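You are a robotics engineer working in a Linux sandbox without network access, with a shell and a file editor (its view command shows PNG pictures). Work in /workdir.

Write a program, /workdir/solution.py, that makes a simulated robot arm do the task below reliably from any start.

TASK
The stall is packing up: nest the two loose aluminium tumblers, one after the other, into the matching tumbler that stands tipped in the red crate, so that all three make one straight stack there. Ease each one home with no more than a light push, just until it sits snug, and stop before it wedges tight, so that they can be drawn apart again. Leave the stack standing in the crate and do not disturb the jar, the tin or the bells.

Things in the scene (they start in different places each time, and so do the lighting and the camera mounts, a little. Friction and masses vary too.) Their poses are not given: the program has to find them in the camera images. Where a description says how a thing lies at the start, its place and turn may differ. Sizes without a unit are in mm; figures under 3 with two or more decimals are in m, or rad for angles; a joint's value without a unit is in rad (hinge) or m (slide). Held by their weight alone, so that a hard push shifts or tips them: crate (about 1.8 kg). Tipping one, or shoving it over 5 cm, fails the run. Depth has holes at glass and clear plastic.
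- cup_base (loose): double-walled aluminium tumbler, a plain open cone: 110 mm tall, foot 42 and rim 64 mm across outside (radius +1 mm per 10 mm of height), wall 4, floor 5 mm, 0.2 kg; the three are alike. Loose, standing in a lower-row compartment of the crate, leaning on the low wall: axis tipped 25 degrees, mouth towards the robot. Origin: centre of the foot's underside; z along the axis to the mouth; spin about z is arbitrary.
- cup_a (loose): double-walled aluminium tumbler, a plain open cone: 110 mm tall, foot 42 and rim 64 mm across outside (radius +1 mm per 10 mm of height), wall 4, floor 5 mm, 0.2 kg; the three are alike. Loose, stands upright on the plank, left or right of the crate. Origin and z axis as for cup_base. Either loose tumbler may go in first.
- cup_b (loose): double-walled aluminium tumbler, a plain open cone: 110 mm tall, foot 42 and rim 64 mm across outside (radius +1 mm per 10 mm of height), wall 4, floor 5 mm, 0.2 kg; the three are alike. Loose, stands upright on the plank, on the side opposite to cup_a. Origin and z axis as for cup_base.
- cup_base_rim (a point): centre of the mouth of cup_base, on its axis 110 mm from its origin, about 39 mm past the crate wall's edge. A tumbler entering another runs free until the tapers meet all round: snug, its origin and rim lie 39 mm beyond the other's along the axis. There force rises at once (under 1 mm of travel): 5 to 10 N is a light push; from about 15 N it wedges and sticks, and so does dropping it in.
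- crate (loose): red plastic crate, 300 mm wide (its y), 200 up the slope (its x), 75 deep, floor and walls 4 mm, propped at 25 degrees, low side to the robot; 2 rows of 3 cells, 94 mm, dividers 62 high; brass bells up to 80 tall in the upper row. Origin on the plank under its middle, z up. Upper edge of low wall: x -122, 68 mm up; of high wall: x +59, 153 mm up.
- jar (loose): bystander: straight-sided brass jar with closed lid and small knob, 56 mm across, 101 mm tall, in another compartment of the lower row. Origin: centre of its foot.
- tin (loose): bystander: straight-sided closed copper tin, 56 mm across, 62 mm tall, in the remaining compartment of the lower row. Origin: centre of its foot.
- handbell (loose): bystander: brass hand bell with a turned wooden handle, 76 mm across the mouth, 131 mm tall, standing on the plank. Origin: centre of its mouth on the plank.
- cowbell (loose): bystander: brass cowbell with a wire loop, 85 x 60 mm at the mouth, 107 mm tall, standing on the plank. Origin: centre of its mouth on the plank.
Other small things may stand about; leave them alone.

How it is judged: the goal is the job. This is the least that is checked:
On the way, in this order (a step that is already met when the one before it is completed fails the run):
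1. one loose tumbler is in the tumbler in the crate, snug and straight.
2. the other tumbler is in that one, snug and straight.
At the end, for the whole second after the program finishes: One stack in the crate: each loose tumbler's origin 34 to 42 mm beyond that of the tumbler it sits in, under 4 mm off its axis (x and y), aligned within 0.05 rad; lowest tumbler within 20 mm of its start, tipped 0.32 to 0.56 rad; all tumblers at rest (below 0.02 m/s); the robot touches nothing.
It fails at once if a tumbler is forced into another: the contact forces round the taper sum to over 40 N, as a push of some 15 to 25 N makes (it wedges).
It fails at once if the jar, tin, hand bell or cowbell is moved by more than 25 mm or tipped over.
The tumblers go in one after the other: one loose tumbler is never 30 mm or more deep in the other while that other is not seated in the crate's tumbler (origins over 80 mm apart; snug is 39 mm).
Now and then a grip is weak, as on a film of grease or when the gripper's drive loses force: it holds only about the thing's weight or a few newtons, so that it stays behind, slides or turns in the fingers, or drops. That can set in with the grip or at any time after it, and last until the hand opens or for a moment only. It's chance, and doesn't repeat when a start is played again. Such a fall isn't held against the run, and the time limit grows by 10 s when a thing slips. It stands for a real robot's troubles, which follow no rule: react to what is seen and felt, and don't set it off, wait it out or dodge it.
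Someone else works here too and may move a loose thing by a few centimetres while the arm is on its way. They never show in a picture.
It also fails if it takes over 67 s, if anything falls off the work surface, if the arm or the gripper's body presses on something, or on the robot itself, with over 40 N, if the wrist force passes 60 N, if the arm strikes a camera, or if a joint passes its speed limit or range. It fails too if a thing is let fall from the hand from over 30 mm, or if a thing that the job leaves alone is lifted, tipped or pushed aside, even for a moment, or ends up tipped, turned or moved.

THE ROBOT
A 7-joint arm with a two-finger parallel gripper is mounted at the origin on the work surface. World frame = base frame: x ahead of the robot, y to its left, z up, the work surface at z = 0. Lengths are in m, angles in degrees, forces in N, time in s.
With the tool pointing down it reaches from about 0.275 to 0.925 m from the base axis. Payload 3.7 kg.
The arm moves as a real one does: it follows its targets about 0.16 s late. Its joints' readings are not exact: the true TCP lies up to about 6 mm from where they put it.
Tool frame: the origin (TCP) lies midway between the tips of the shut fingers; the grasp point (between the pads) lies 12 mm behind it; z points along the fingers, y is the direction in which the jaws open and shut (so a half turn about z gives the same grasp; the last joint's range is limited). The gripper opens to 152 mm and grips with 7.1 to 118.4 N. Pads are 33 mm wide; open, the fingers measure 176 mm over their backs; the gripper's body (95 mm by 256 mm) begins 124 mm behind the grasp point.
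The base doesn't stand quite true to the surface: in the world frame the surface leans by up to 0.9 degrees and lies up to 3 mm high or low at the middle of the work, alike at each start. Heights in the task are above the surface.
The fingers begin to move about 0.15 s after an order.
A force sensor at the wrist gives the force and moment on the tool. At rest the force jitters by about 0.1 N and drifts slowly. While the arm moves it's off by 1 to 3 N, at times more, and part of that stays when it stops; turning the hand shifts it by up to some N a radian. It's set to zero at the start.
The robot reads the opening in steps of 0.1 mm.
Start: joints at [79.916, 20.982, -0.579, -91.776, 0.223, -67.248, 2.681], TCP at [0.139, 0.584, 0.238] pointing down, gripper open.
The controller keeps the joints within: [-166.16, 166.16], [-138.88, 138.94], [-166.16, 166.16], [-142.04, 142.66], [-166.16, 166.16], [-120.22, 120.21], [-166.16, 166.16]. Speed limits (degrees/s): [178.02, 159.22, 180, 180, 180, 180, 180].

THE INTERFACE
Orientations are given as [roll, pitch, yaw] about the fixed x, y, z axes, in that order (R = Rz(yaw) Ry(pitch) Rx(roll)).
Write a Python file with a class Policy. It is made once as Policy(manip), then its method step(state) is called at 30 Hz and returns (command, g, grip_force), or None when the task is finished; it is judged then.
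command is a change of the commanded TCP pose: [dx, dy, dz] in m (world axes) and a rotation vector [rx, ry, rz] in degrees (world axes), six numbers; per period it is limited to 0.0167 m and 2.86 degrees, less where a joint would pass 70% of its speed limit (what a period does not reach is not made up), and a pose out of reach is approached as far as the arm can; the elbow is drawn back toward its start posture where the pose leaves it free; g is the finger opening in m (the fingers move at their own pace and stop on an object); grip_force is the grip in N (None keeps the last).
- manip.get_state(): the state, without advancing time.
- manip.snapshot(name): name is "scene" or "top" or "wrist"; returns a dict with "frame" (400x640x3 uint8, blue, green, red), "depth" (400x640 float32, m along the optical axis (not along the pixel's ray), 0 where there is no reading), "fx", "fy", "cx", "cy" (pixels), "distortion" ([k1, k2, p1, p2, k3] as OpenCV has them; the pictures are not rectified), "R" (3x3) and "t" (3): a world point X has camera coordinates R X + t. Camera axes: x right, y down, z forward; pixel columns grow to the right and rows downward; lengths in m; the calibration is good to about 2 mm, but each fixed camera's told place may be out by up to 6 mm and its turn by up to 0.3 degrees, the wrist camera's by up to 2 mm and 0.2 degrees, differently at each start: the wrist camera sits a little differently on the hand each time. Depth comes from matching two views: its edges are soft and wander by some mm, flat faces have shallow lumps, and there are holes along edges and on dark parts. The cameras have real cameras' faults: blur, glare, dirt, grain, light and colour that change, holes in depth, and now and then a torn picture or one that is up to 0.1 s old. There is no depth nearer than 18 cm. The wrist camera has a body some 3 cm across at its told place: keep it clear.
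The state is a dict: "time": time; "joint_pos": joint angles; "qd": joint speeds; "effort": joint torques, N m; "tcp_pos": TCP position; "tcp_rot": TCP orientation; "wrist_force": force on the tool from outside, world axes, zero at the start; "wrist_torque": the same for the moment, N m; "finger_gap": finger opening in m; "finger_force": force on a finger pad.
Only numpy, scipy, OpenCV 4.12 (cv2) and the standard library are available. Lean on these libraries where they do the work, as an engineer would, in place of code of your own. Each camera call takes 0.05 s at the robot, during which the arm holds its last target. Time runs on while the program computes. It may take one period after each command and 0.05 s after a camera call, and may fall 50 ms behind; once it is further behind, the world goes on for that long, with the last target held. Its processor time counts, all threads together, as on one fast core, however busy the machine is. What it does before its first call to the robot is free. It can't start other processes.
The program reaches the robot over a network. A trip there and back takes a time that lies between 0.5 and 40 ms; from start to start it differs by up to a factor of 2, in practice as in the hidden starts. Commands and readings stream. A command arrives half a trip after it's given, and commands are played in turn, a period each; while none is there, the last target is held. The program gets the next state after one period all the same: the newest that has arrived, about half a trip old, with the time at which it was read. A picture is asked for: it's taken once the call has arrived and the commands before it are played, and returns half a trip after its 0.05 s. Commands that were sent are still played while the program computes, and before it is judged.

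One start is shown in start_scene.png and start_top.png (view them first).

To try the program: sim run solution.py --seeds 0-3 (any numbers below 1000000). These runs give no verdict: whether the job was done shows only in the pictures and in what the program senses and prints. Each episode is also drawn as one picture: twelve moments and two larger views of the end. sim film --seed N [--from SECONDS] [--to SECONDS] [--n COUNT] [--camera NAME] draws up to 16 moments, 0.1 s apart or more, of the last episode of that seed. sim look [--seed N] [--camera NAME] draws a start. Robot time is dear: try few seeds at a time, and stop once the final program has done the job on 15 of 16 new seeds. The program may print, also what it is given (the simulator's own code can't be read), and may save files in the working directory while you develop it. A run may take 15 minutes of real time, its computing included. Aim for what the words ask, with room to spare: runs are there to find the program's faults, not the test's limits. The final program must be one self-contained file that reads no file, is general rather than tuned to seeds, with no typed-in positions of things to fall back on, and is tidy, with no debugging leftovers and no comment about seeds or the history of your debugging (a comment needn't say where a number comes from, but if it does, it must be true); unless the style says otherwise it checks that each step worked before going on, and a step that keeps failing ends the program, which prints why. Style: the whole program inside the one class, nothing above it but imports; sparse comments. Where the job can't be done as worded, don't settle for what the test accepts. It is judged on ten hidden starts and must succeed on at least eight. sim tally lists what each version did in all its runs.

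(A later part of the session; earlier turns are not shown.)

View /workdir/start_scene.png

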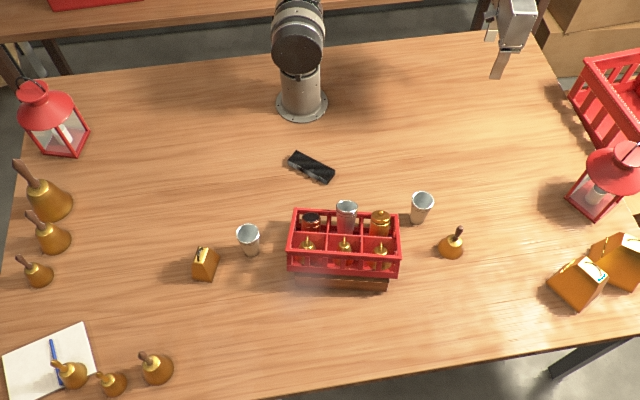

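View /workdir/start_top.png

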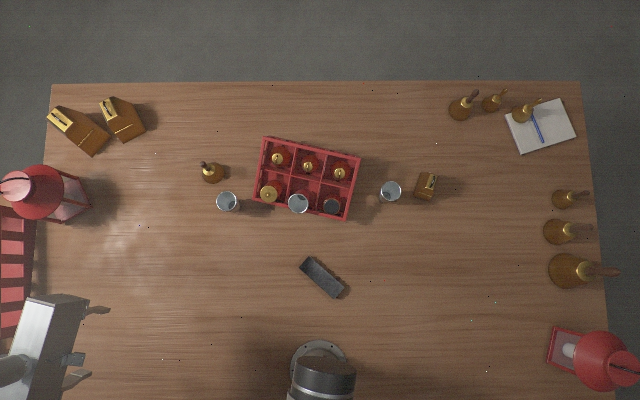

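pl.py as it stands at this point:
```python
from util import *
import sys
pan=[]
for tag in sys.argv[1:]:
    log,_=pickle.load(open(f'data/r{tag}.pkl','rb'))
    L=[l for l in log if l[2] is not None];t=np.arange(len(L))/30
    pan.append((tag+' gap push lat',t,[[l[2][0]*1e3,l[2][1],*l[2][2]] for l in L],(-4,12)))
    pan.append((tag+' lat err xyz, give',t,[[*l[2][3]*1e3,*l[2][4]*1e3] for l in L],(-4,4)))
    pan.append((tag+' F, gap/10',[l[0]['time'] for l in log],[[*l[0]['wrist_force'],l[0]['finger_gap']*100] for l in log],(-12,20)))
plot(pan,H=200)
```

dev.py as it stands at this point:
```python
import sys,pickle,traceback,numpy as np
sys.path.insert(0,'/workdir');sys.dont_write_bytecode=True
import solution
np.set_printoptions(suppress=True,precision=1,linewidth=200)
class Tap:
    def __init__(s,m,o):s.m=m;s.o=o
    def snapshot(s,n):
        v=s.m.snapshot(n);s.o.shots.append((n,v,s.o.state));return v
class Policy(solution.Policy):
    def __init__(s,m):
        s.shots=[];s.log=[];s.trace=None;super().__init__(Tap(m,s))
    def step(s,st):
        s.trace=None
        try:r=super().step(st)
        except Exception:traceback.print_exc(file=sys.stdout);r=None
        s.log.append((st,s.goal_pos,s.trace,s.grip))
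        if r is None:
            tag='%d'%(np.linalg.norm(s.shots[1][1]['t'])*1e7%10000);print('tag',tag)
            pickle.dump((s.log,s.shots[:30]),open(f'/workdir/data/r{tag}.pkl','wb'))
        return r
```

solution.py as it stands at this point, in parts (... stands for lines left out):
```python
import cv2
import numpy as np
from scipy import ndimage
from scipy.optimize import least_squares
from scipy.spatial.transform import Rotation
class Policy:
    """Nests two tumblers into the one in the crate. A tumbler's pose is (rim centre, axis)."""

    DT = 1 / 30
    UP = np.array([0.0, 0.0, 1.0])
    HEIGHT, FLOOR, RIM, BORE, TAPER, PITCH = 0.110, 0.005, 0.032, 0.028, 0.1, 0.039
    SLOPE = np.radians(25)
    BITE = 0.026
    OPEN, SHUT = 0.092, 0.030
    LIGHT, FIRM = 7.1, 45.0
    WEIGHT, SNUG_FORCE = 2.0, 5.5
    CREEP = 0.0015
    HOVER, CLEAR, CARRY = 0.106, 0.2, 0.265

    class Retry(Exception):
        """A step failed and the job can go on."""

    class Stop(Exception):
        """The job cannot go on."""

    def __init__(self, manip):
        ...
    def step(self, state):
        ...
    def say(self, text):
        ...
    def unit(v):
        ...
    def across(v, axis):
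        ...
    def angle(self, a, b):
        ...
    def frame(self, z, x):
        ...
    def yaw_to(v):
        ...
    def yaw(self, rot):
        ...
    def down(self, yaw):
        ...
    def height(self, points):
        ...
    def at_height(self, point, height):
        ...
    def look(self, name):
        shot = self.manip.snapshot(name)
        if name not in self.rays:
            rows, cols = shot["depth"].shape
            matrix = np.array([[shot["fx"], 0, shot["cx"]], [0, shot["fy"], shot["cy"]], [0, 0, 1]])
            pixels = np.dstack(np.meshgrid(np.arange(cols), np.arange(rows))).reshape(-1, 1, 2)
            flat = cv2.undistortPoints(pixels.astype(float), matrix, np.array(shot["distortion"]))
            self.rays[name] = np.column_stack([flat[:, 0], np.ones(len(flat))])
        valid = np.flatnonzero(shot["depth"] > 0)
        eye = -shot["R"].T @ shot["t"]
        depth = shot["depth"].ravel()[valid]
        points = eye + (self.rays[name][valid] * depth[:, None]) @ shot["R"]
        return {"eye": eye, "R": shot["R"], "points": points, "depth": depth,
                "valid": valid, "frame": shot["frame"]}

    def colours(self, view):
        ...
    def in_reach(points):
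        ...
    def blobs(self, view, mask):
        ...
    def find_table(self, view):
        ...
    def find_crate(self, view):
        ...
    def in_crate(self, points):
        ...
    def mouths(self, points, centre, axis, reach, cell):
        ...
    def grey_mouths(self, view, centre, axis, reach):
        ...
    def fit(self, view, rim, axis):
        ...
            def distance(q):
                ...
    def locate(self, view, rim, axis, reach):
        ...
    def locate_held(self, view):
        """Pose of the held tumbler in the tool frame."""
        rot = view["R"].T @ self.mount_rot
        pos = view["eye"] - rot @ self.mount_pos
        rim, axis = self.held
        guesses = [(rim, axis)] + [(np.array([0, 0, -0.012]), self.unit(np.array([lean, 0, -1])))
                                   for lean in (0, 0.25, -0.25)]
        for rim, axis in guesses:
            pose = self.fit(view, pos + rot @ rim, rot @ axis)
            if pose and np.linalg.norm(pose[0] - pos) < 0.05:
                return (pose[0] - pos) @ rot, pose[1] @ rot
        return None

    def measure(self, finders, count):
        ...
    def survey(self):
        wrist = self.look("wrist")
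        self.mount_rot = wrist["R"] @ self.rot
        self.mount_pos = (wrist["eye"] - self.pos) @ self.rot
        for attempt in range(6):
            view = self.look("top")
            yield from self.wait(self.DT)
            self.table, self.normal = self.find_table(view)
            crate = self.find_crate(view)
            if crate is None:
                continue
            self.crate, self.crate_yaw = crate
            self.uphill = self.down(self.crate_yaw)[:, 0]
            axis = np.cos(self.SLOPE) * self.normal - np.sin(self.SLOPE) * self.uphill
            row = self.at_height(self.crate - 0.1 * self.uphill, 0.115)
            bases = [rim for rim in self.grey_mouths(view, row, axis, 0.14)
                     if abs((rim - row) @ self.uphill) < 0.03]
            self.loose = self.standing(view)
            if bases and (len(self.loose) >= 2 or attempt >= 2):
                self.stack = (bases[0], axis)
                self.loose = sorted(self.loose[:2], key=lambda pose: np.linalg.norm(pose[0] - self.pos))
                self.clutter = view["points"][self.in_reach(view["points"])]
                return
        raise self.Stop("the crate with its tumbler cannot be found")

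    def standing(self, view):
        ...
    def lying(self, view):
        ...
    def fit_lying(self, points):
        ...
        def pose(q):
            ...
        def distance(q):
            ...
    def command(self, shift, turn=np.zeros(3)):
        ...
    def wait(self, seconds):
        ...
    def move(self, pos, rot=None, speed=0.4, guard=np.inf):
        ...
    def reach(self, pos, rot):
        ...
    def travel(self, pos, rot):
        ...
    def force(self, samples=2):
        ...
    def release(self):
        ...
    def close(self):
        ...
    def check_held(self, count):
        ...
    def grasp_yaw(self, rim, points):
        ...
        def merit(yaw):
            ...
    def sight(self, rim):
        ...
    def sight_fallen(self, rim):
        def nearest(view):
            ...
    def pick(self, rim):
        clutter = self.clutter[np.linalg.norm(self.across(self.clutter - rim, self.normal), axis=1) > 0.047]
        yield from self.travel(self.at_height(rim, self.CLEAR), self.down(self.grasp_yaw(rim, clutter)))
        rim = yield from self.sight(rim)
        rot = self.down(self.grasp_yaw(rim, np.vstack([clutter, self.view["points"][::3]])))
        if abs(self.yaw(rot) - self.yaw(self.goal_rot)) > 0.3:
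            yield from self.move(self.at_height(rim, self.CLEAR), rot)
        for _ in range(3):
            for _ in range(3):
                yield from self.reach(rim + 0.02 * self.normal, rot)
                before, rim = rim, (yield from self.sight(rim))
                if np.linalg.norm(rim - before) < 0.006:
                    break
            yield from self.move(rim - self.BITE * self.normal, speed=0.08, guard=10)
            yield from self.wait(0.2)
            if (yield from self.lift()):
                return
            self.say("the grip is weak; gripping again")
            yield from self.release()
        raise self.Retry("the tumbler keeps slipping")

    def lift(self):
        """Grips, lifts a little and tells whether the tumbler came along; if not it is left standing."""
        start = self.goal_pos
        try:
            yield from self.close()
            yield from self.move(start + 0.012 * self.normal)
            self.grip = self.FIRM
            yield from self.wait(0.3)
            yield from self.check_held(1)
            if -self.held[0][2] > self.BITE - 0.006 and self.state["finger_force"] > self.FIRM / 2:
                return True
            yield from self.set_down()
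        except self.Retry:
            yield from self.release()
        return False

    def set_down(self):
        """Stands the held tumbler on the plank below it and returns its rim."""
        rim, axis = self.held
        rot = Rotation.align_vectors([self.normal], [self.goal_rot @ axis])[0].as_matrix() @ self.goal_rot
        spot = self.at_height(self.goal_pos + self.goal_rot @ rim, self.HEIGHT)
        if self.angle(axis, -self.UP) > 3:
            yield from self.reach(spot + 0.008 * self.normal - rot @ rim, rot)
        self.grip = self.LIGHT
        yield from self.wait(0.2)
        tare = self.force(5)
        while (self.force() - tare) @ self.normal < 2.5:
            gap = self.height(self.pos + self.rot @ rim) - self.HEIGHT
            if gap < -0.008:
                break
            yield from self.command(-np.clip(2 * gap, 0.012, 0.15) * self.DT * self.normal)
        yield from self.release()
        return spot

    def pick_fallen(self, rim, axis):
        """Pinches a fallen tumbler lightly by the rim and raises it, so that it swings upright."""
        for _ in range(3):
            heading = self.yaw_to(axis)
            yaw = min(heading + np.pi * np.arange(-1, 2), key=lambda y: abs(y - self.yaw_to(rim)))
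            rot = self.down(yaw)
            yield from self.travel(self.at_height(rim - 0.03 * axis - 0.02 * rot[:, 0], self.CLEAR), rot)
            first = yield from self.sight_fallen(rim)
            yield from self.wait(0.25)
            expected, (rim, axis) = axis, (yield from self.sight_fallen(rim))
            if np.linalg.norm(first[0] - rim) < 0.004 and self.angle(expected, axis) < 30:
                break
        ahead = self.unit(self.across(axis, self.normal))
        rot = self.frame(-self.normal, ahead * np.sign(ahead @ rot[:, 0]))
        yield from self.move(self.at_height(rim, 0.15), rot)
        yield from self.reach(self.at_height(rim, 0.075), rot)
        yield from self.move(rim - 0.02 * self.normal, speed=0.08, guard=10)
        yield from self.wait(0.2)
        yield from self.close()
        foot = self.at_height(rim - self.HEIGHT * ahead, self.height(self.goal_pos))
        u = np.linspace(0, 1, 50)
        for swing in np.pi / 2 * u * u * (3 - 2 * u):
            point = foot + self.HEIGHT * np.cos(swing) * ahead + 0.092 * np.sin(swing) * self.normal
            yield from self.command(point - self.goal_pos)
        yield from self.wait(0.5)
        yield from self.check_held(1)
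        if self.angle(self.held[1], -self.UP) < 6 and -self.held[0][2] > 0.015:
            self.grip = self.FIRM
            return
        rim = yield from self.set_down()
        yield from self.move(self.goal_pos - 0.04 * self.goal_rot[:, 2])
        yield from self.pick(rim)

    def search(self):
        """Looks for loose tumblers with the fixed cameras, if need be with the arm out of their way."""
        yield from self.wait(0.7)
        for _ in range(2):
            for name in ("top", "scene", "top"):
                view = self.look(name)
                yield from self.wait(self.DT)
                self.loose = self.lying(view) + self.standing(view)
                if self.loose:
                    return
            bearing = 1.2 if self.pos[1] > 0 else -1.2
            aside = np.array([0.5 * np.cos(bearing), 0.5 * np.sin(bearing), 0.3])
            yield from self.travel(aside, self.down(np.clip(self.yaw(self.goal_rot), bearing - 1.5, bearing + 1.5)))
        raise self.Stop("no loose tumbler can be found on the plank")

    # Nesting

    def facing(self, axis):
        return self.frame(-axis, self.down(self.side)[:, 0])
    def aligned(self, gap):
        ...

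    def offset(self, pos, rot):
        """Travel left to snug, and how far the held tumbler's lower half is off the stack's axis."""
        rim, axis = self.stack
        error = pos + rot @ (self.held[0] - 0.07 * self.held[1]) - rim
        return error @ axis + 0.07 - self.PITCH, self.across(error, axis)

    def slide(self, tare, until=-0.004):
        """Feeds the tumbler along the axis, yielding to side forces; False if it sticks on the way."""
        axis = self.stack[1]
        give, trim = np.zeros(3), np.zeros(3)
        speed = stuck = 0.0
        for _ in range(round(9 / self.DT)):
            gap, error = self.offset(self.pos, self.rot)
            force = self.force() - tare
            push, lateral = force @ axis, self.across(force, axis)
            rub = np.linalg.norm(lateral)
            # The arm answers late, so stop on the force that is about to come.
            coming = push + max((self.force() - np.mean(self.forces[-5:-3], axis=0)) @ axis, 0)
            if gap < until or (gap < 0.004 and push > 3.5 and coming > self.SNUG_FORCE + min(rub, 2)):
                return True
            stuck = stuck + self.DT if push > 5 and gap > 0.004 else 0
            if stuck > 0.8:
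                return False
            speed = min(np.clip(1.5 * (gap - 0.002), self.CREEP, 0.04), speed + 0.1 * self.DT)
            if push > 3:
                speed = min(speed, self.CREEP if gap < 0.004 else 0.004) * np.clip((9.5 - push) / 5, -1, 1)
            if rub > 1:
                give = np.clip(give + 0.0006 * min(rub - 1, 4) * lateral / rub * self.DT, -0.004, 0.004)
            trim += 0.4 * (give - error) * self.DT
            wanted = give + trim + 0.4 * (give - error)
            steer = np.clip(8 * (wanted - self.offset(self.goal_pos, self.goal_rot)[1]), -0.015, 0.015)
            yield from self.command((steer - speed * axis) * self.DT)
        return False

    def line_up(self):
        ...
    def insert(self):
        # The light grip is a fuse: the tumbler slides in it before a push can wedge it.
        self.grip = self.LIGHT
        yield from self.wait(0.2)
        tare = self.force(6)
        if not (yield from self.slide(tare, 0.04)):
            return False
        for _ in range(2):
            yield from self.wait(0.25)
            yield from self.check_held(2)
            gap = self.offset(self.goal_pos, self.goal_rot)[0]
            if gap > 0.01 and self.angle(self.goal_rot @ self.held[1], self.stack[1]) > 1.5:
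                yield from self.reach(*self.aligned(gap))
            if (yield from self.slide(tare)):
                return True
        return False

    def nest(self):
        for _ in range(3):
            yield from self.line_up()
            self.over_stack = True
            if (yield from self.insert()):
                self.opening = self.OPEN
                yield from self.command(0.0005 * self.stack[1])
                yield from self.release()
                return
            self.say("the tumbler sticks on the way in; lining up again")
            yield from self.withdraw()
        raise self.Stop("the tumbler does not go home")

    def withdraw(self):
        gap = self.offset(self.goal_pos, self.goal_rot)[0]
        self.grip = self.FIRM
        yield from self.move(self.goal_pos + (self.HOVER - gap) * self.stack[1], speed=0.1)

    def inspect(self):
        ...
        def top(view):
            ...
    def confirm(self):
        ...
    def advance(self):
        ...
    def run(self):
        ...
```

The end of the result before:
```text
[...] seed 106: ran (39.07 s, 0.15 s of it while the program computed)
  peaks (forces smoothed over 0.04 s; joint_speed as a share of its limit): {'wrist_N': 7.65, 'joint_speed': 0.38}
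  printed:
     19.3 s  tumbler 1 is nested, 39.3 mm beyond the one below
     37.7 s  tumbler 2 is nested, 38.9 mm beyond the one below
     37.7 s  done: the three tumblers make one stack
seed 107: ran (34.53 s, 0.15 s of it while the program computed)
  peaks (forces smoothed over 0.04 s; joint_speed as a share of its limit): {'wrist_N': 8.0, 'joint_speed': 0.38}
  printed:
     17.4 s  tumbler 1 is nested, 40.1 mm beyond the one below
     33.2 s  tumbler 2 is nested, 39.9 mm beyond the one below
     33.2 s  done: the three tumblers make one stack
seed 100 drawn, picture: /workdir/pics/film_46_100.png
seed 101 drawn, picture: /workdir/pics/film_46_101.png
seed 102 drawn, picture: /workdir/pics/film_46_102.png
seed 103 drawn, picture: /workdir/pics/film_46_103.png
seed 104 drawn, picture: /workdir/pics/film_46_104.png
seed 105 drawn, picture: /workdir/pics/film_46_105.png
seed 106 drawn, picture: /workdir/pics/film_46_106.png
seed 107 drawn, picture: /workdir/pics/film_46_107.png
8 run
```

```bash
cd /workdir; sim film --seed 101 --from 27 --to 34.5 --n 16 --camera wrist; sed -i "s/s.shots\[:30\]/s.shots[-32:]/; s/^        s.trace=None/        s.trace=None/" dev.py; cat dev.py > d2.py; cat >> d2.py <<'E'
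Base=Policy
class Policy(Base):
    def line_up(s):
        yield from Base.line_up(s)
        s.say(f"stack {s.stack[0]*1e3} {np.degrees(s.stack[1])} held {s.held[0]*1e3} {np.degrees(s.held[1][:2])} q {s.state['joint_pos']}")
    def check_held(s,n):
        yield from Base.check_held(s,n)
        s.say(f"held {s.held[0]*1e3} {np.degrees(s.held[1][:2])}")
    def slide(s,tare,until=-.004):
        g=Base.slide(s,tare,until)
        while True:
            gap,e=s.offset(s.pos,s.rot);f=s.force()-tare;a=s.stack[1];s.trace=(gap,f@a,s.across(f,a),e,np.array([gap/25,0,0]))
            try:yield next(g)
            except StopIteration as r:return r.value
E
sim run d2.py --seeds 101
```

```text
picture: /workdir/pics/part_1_101.png
seed 101: ran (37.13 s, 0.12 s of it while the program computed)
  peaks (forces smoothed over 0.04 s; joint_speed as a share of its limit): {'wrist_N': 7.3, 'joint_speed': 0.32}
  printed:
      5.7 s  held [ -1.1  -0.2 -25.7] [0.2 0.1]
     10.3 s  stack [542.2 -58.8 117.4] [-23.6   4.   52.1] held [ -0.9  -0.4 -25.9] [0.5 0. ] q [  16.7   -0.9  -15.2 -127.5   -8.9  -29.3  -74.7]
     13.0 s  held [ -0.9  -0.2 -25.9] [0.3 0.2]
     17.4 s  tumbler 1 is nested, 39.1 mm beyond the one below
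     22.9 s  held [ -0.4  -0.4 -26.6] [ 0.3 -0. ]
     27.1 s  stack [526.7 -56.1 153.4] [-23.    4.   52.3] held [ -0.6  -0.2 -26.9] [-0.   0.1] q [  -5.4   -8.     6.8 -128.1   -5.9  -36.3  -77.8]
     29.9 s  held [ -0.6  -0.3 -26.7] [-0.1  0.4]
     35.8 s  tumbler 2 is nested, 39.4 mm beyond the one below
     35.8 s  done: the three tumblers make one stack
    tag 1840
seed 101 drawn, picture: /workdir/pics/film_47_101.png
1 run
```

View /workdir/pics/part_1_101.png

View /workdir/pics/film_46_101.png

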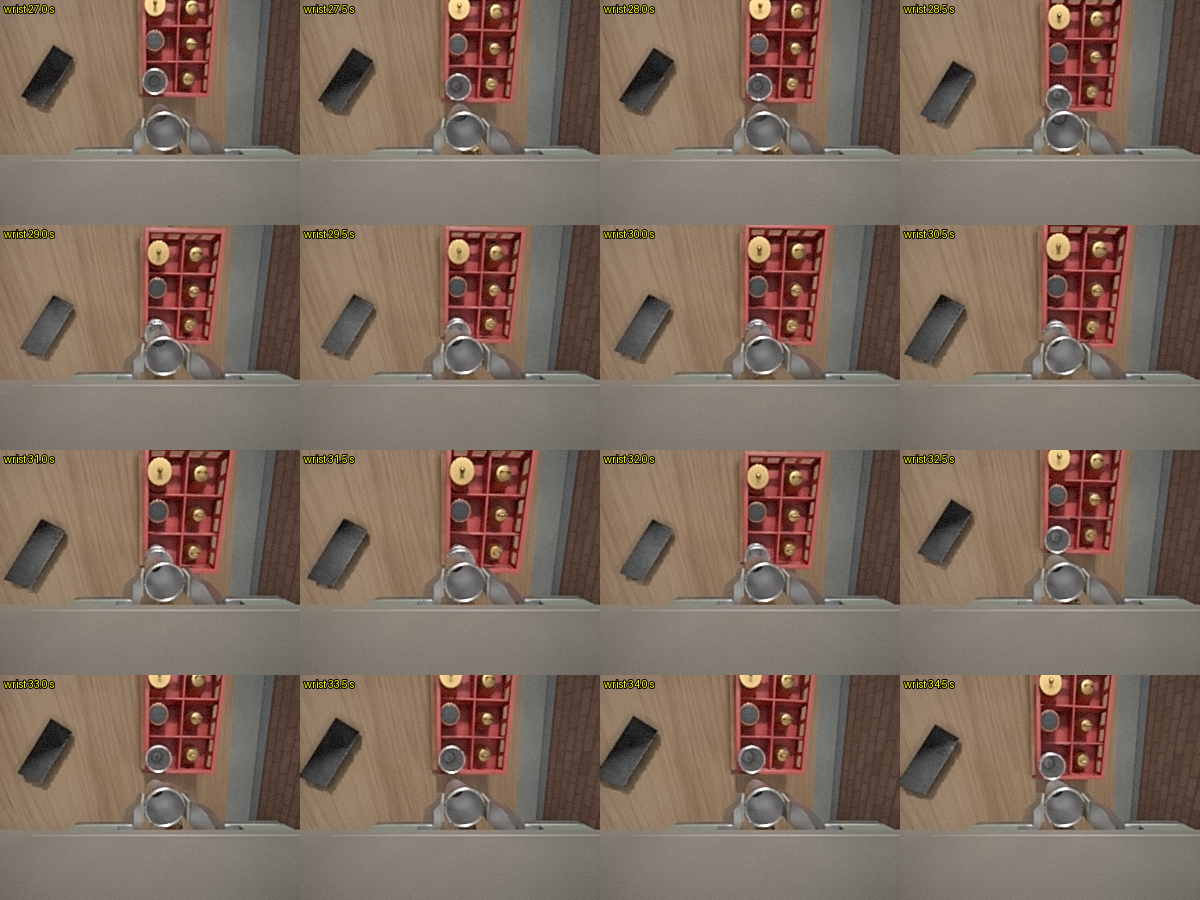

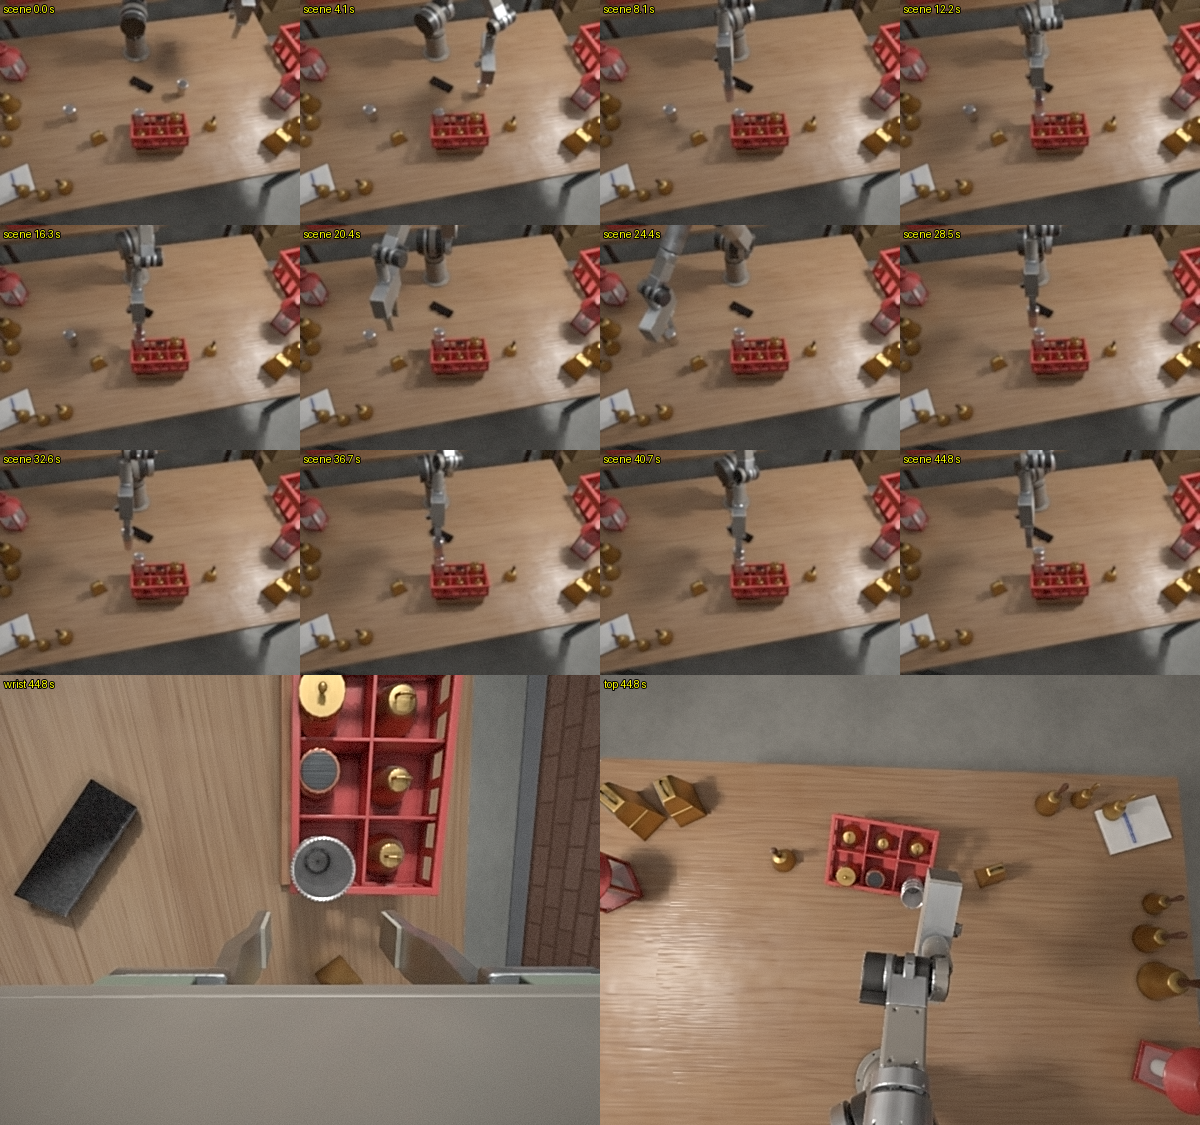

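```bash
cd /workdir; python3 -c "
import cv2,numpy as np
im=cv2.imread('pics/part_1_101.png');T=[cv2.resize(im[r*225+60:r*225+160,c*300+120:c*300+210],None,fx=2.6,fy=2.6,interpolation=cv2.INTER_CUBIC) for r in range(4) for c in range(4)]
cv2.imwrite('m2.png',np.vstack([np.hstack(T[:8]),np.hstack(T[8:])]))"; python3 pl.py 1840
```

View /workdir/m2.png

View /workdir/m.png

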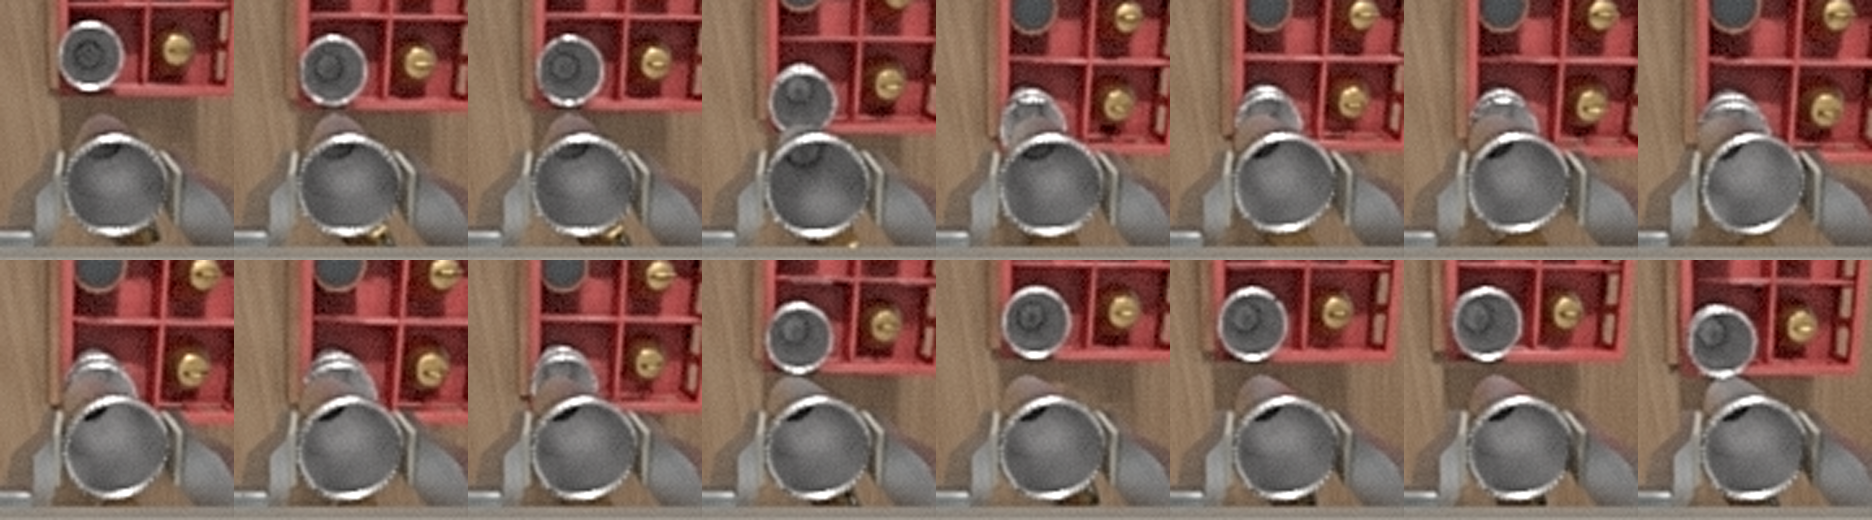

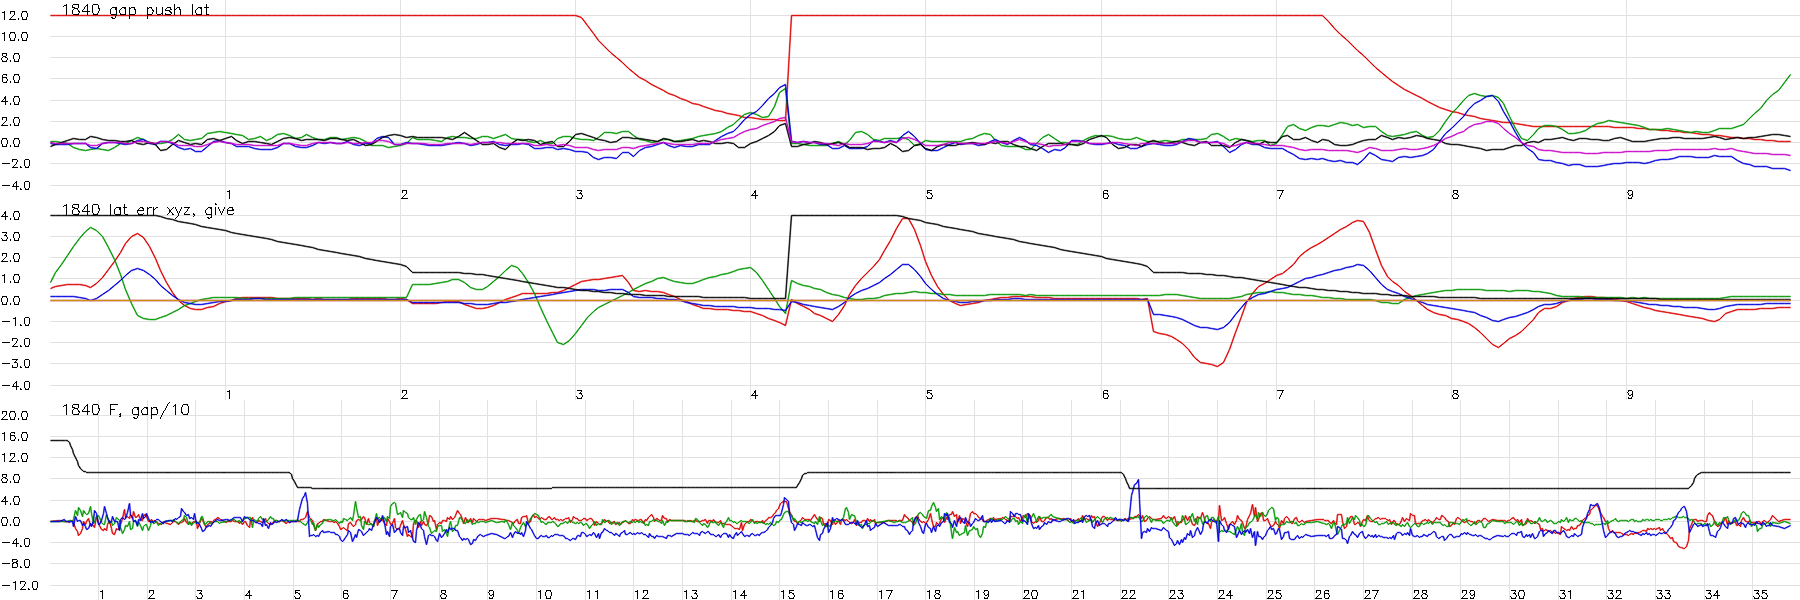

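```bash
cd /workdir; python3 - <<'E'
s=open('solution.py').read()
def rep(a,b):
    global s
    assert s.count(a)==1,a
    s=s.replace(a,b)
i=s.index("        yield from self.wait(0.2)\n        tare = self.force(6)\n        if not");j=s.index("    def nest(self)")
s=s[:i]+'''        for _ in range(2):
            yield from self.wait(0.4)
            yield from self.check_held(2)
            if self.angle(self.goal_rot @ self.held[1], self.stack[1]) < 1.5:
                break
            yield from self.reach(*self.aligned(self.HOVER))
        tare = self.force(6)
        if (yield from self.slide(tare)):
            return True
        if self.offset(self.pos, self.rot)[0] > 0.04:
            return False
        # It may have slid forward in the fingers and be home early.
        yield from self.check_held(2)
        return (yield from self.slide(tare))

'''+s[j:]
rep("def slide(self, tare, until=-0.004):","def slide(self, tare):")
rep("round(9 / self.DT)","round(11 / self.DT)")
rep('''            if gap < until or (gap < 0.004 and push > 3.5 and coming > self.SNUG_FORCE + min(rub, 2)):
''','''            seated = push > 3.5 and rub < 3.5 and coming > self.SNUG_FORCE + min(rub, 2)
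            if gap < -0.004 or (gap < 0.004 and (seated or push > 8)):
''')
rep('''            speed = min(np.clip(1.5 * (gap - 0.002), self.CREEP, 0.04), speed + 0.1 * self.DT)
''','''            limit = 0.04 if gap < self.HEIGHT - self.PITCH - 0.005 else 0.025
            speed = min(np.clip(1.5 * (gap - 0.002), self.CREEP, limit), speed + 0.1 * self.DT)
''')
rep('''        self.grip = self.FIRM
        yield from self.move(self.goal_pos + (self.HOVER - gap) * self.stack[1], speed=0.1)
''','''        yield from self.move(self.goal_pos + (self.HOVER - gap) * self.stack[1], speed=0.1)
        self.grip = self.FIRM
''')
rep('''        depth = shot["depth"].ravel()[valid]
        points = eye + (self.rays[name][valid] * depth[:, None]) @ shot["R"]
        return {"eye": eye, "R": shot["R"], "points": points, "depth": depth,
                "valid": valid, "frame": shot["frame"]}
''','''        points = eye + (self.rays[name][valid] * shot["depth"].reshape(-1, 1)[valid]) @ shot["R"]
        return {"eye": eye, "R": shot["R"], "points": points, "valid": valid, "frame": shot["frame"]}
''')
s=s.replace("self.uphill","uphill")
rep('''        rim, axis = self.held
        guesses = [(rim, axis)] + [(np.array([0, 0, -0.012]), self.unit(np.array([lean, 0, -1])))
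                                   for lean in (0, 0.25, -0.25)]
''','''        guesses = [self.held] + [(-0.012 * self.UP, self.unit(np.array([x, y, -1])))
                                 for x, y in ((0, 0), (0.25, 0), (-0.25, 0), (0, 0.25), (0, -0.25))]
''')
rep('''            yield from self.travel(aside, self.down(np.clip(self.yaw(self.goal_rot), bearing - 1.5, bearing + 1.5)))
''','''            yaw = np.clip(self.yaw(self.goal_rot), bearing - 1.5, bearing + 1.5)
            yield from self.travel(aside, self.down(yaw))
''')
rep("    BITE = 0.026\n","    BITE = 0.026  # fingertips below the rim\n")
rep("    HOVER, CLEAR, CARRY = 0.106, 0.2, 0.265\n","    HOVER = 0.106  # travel left to snug when lined up over the stack\n    CLEAR, CARRY = 0.2, 0.265  # TCP heights for travel, empty and loaded\n")
open('solution.py','w').write(s)
E
sed -i 's/def slide(s,tare,until=-.004)/def slide(s,tare)/; s/Base.slide(s,tare,until)/Base.slide(s,tare)/' d2.py; sim run d2.py --seeds 22-24 | tee o.txt; python3 pl.py $(grep tag o.txt | awk '{print $2}')
```

View /workdir/m.png

```text
seed 22: ran (38.45 s, 0.12 s of it while the program computed)
  peaks (forces smoothed over 0.04 s; joint_speed as a share of its limit): {'wrist_N': 10.07, 'joint_speed': 0.43}
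  printed:
      5.6 s  held [ -0.9   0.5 -26.2] [-0.3  0.3]
     10.4 s  stack [547.3   8.3 111.8] [-23.6   5.3  51.9] held [ -0.8   0.5 -26.3] [-0.1  0.6] q [  29.2    0.3  -14.1 -129.7  -24.3  -29.4  -43.7]
     11.0 s  held [ -0.8   0.5 -26. ] [-0.1  1.1]
     18.7 s  tumbler 1 is nested, 40.0 mm beyond the one below
     24.3 s  held [ -0.8   0.6 -27.5] [-0.1  0.7]
     28.8 s  stack [530.9  12.  147. ] [-23.9   5.3  51.8] held [ -1.1   0.6 -22.7] [-1.7  2.4] q [   2.5   -9.7   15.2 -133.6  -22.4  -34.1  -43.7]
     29.4 s  held [ -1.1   0.5 -22.6] [-1.6  2.6]
     37.1 s  tumbler 2 is nested, 40.3 mm beyond the one below
     37.1 s  done: the three tumblers make one stack
    tag 1632
seed 23: ran (38.47 s, 0.07 s of it while the program computed)
  peaks (forces smoothed over 0.04 s; joint_speed as a share of its limit): {'wrist_N': 9.39, 'joint_speed': 0.67}; upsets: ['cup_a was moved 27 mm at 1.3 s']
  printed:
      5.5 s  held [  0.5   0.1 -25.9] [ 0.6 -0.1]
     10.4 s  stack [489.3 -53.4 116.2] [-23.4   8.9  51.5] held [  0.5  -0.2 -25.8] [ 0.4 -0.3] q [  29.    -6.5  -16.4 -134.8  -29.1  -32.6  -35.1]
     11.1 s  held [  0.7  -0.4 -25.6] [ 0.6 -0.3]
     19.0 s  tumbler 1 is nested, 40.5 mm beyond the one below
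     25.2 s  held [ -0.2  -0.1 -27.6] [ 0.4 -0. ]
     28.8 s  stack [473.4 -47.6 151.8] [-23.5   9.1  51.5] held [ -0.1  -0.3 -27.8] [0.3 0. ] q [   2.7  -14.4    9.  -136.2  -19.2  -37.   -44.9]
     29.4 s  held [ -0.1  -0.2 -27.8] [0.4 0.3]
     37.1 s  tumbler 2 is nested, 40.0 mm beyond the one below
     37.1 s  done: the three tumblers make one stack
    tag 3060
seed 24: ran (40.32 s, 0.13 s of it while the program computed)
  peaks (forces smoothed over 0.04 s; joint_speed as a share of its limit): {'wrist_N': 6.75, 'joint_speed': 0.34}; upsets: ['cup_a was moved 35 mm at 21.5 s']
  printed:
      5.4 s  held [ -0.7  -2.1 -26.2] [ 0.1 -1.4]
     11.5 s  stack [530.1  53.7 113.3] [-22.1  -8.9  52.1] held [ -0.5  -1.8 -26.1] [ 0.3 -1.1] q [  20.1   -0.2  -19.5 -125.5   16.4  -31.6   55.1]
     12.1 s  held [ -0.6  -1.7 -26. ] [ 0.3 -1. ]
     20.0 s  tumbler 1 is nested, 39.7 mm beyond the one below
     25.8 s  held [  0.7  -1.8 -26.8] [ 0.2 -1. ]
     30.5 s  stack [514.2  47.2 148.5] [-22.8  -9.3  51.7] held [  0.7  -1.9 -26.9] [ 0.2 -1. ] q [   4.2   -7.3   -5.4 -126.6   15.3  -37.    54.9]
     31.2 s  held [  0.6  -1.7 -26.7] [-0.  -0.8]
     39.0 s  tumbler 2 is nested, 40.1 mm beyond the one below
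     39.0 s  done: the three tumblers make one stack
    tag 2718
seed 22 drawn, picture: /workdir/pics/film_50_22.png
seed 23 drawn, picture: /workdir/pics/film_50_23.png
seed 24 drawn, picture: /workdir/pics/film_50_24.png
3 run
```

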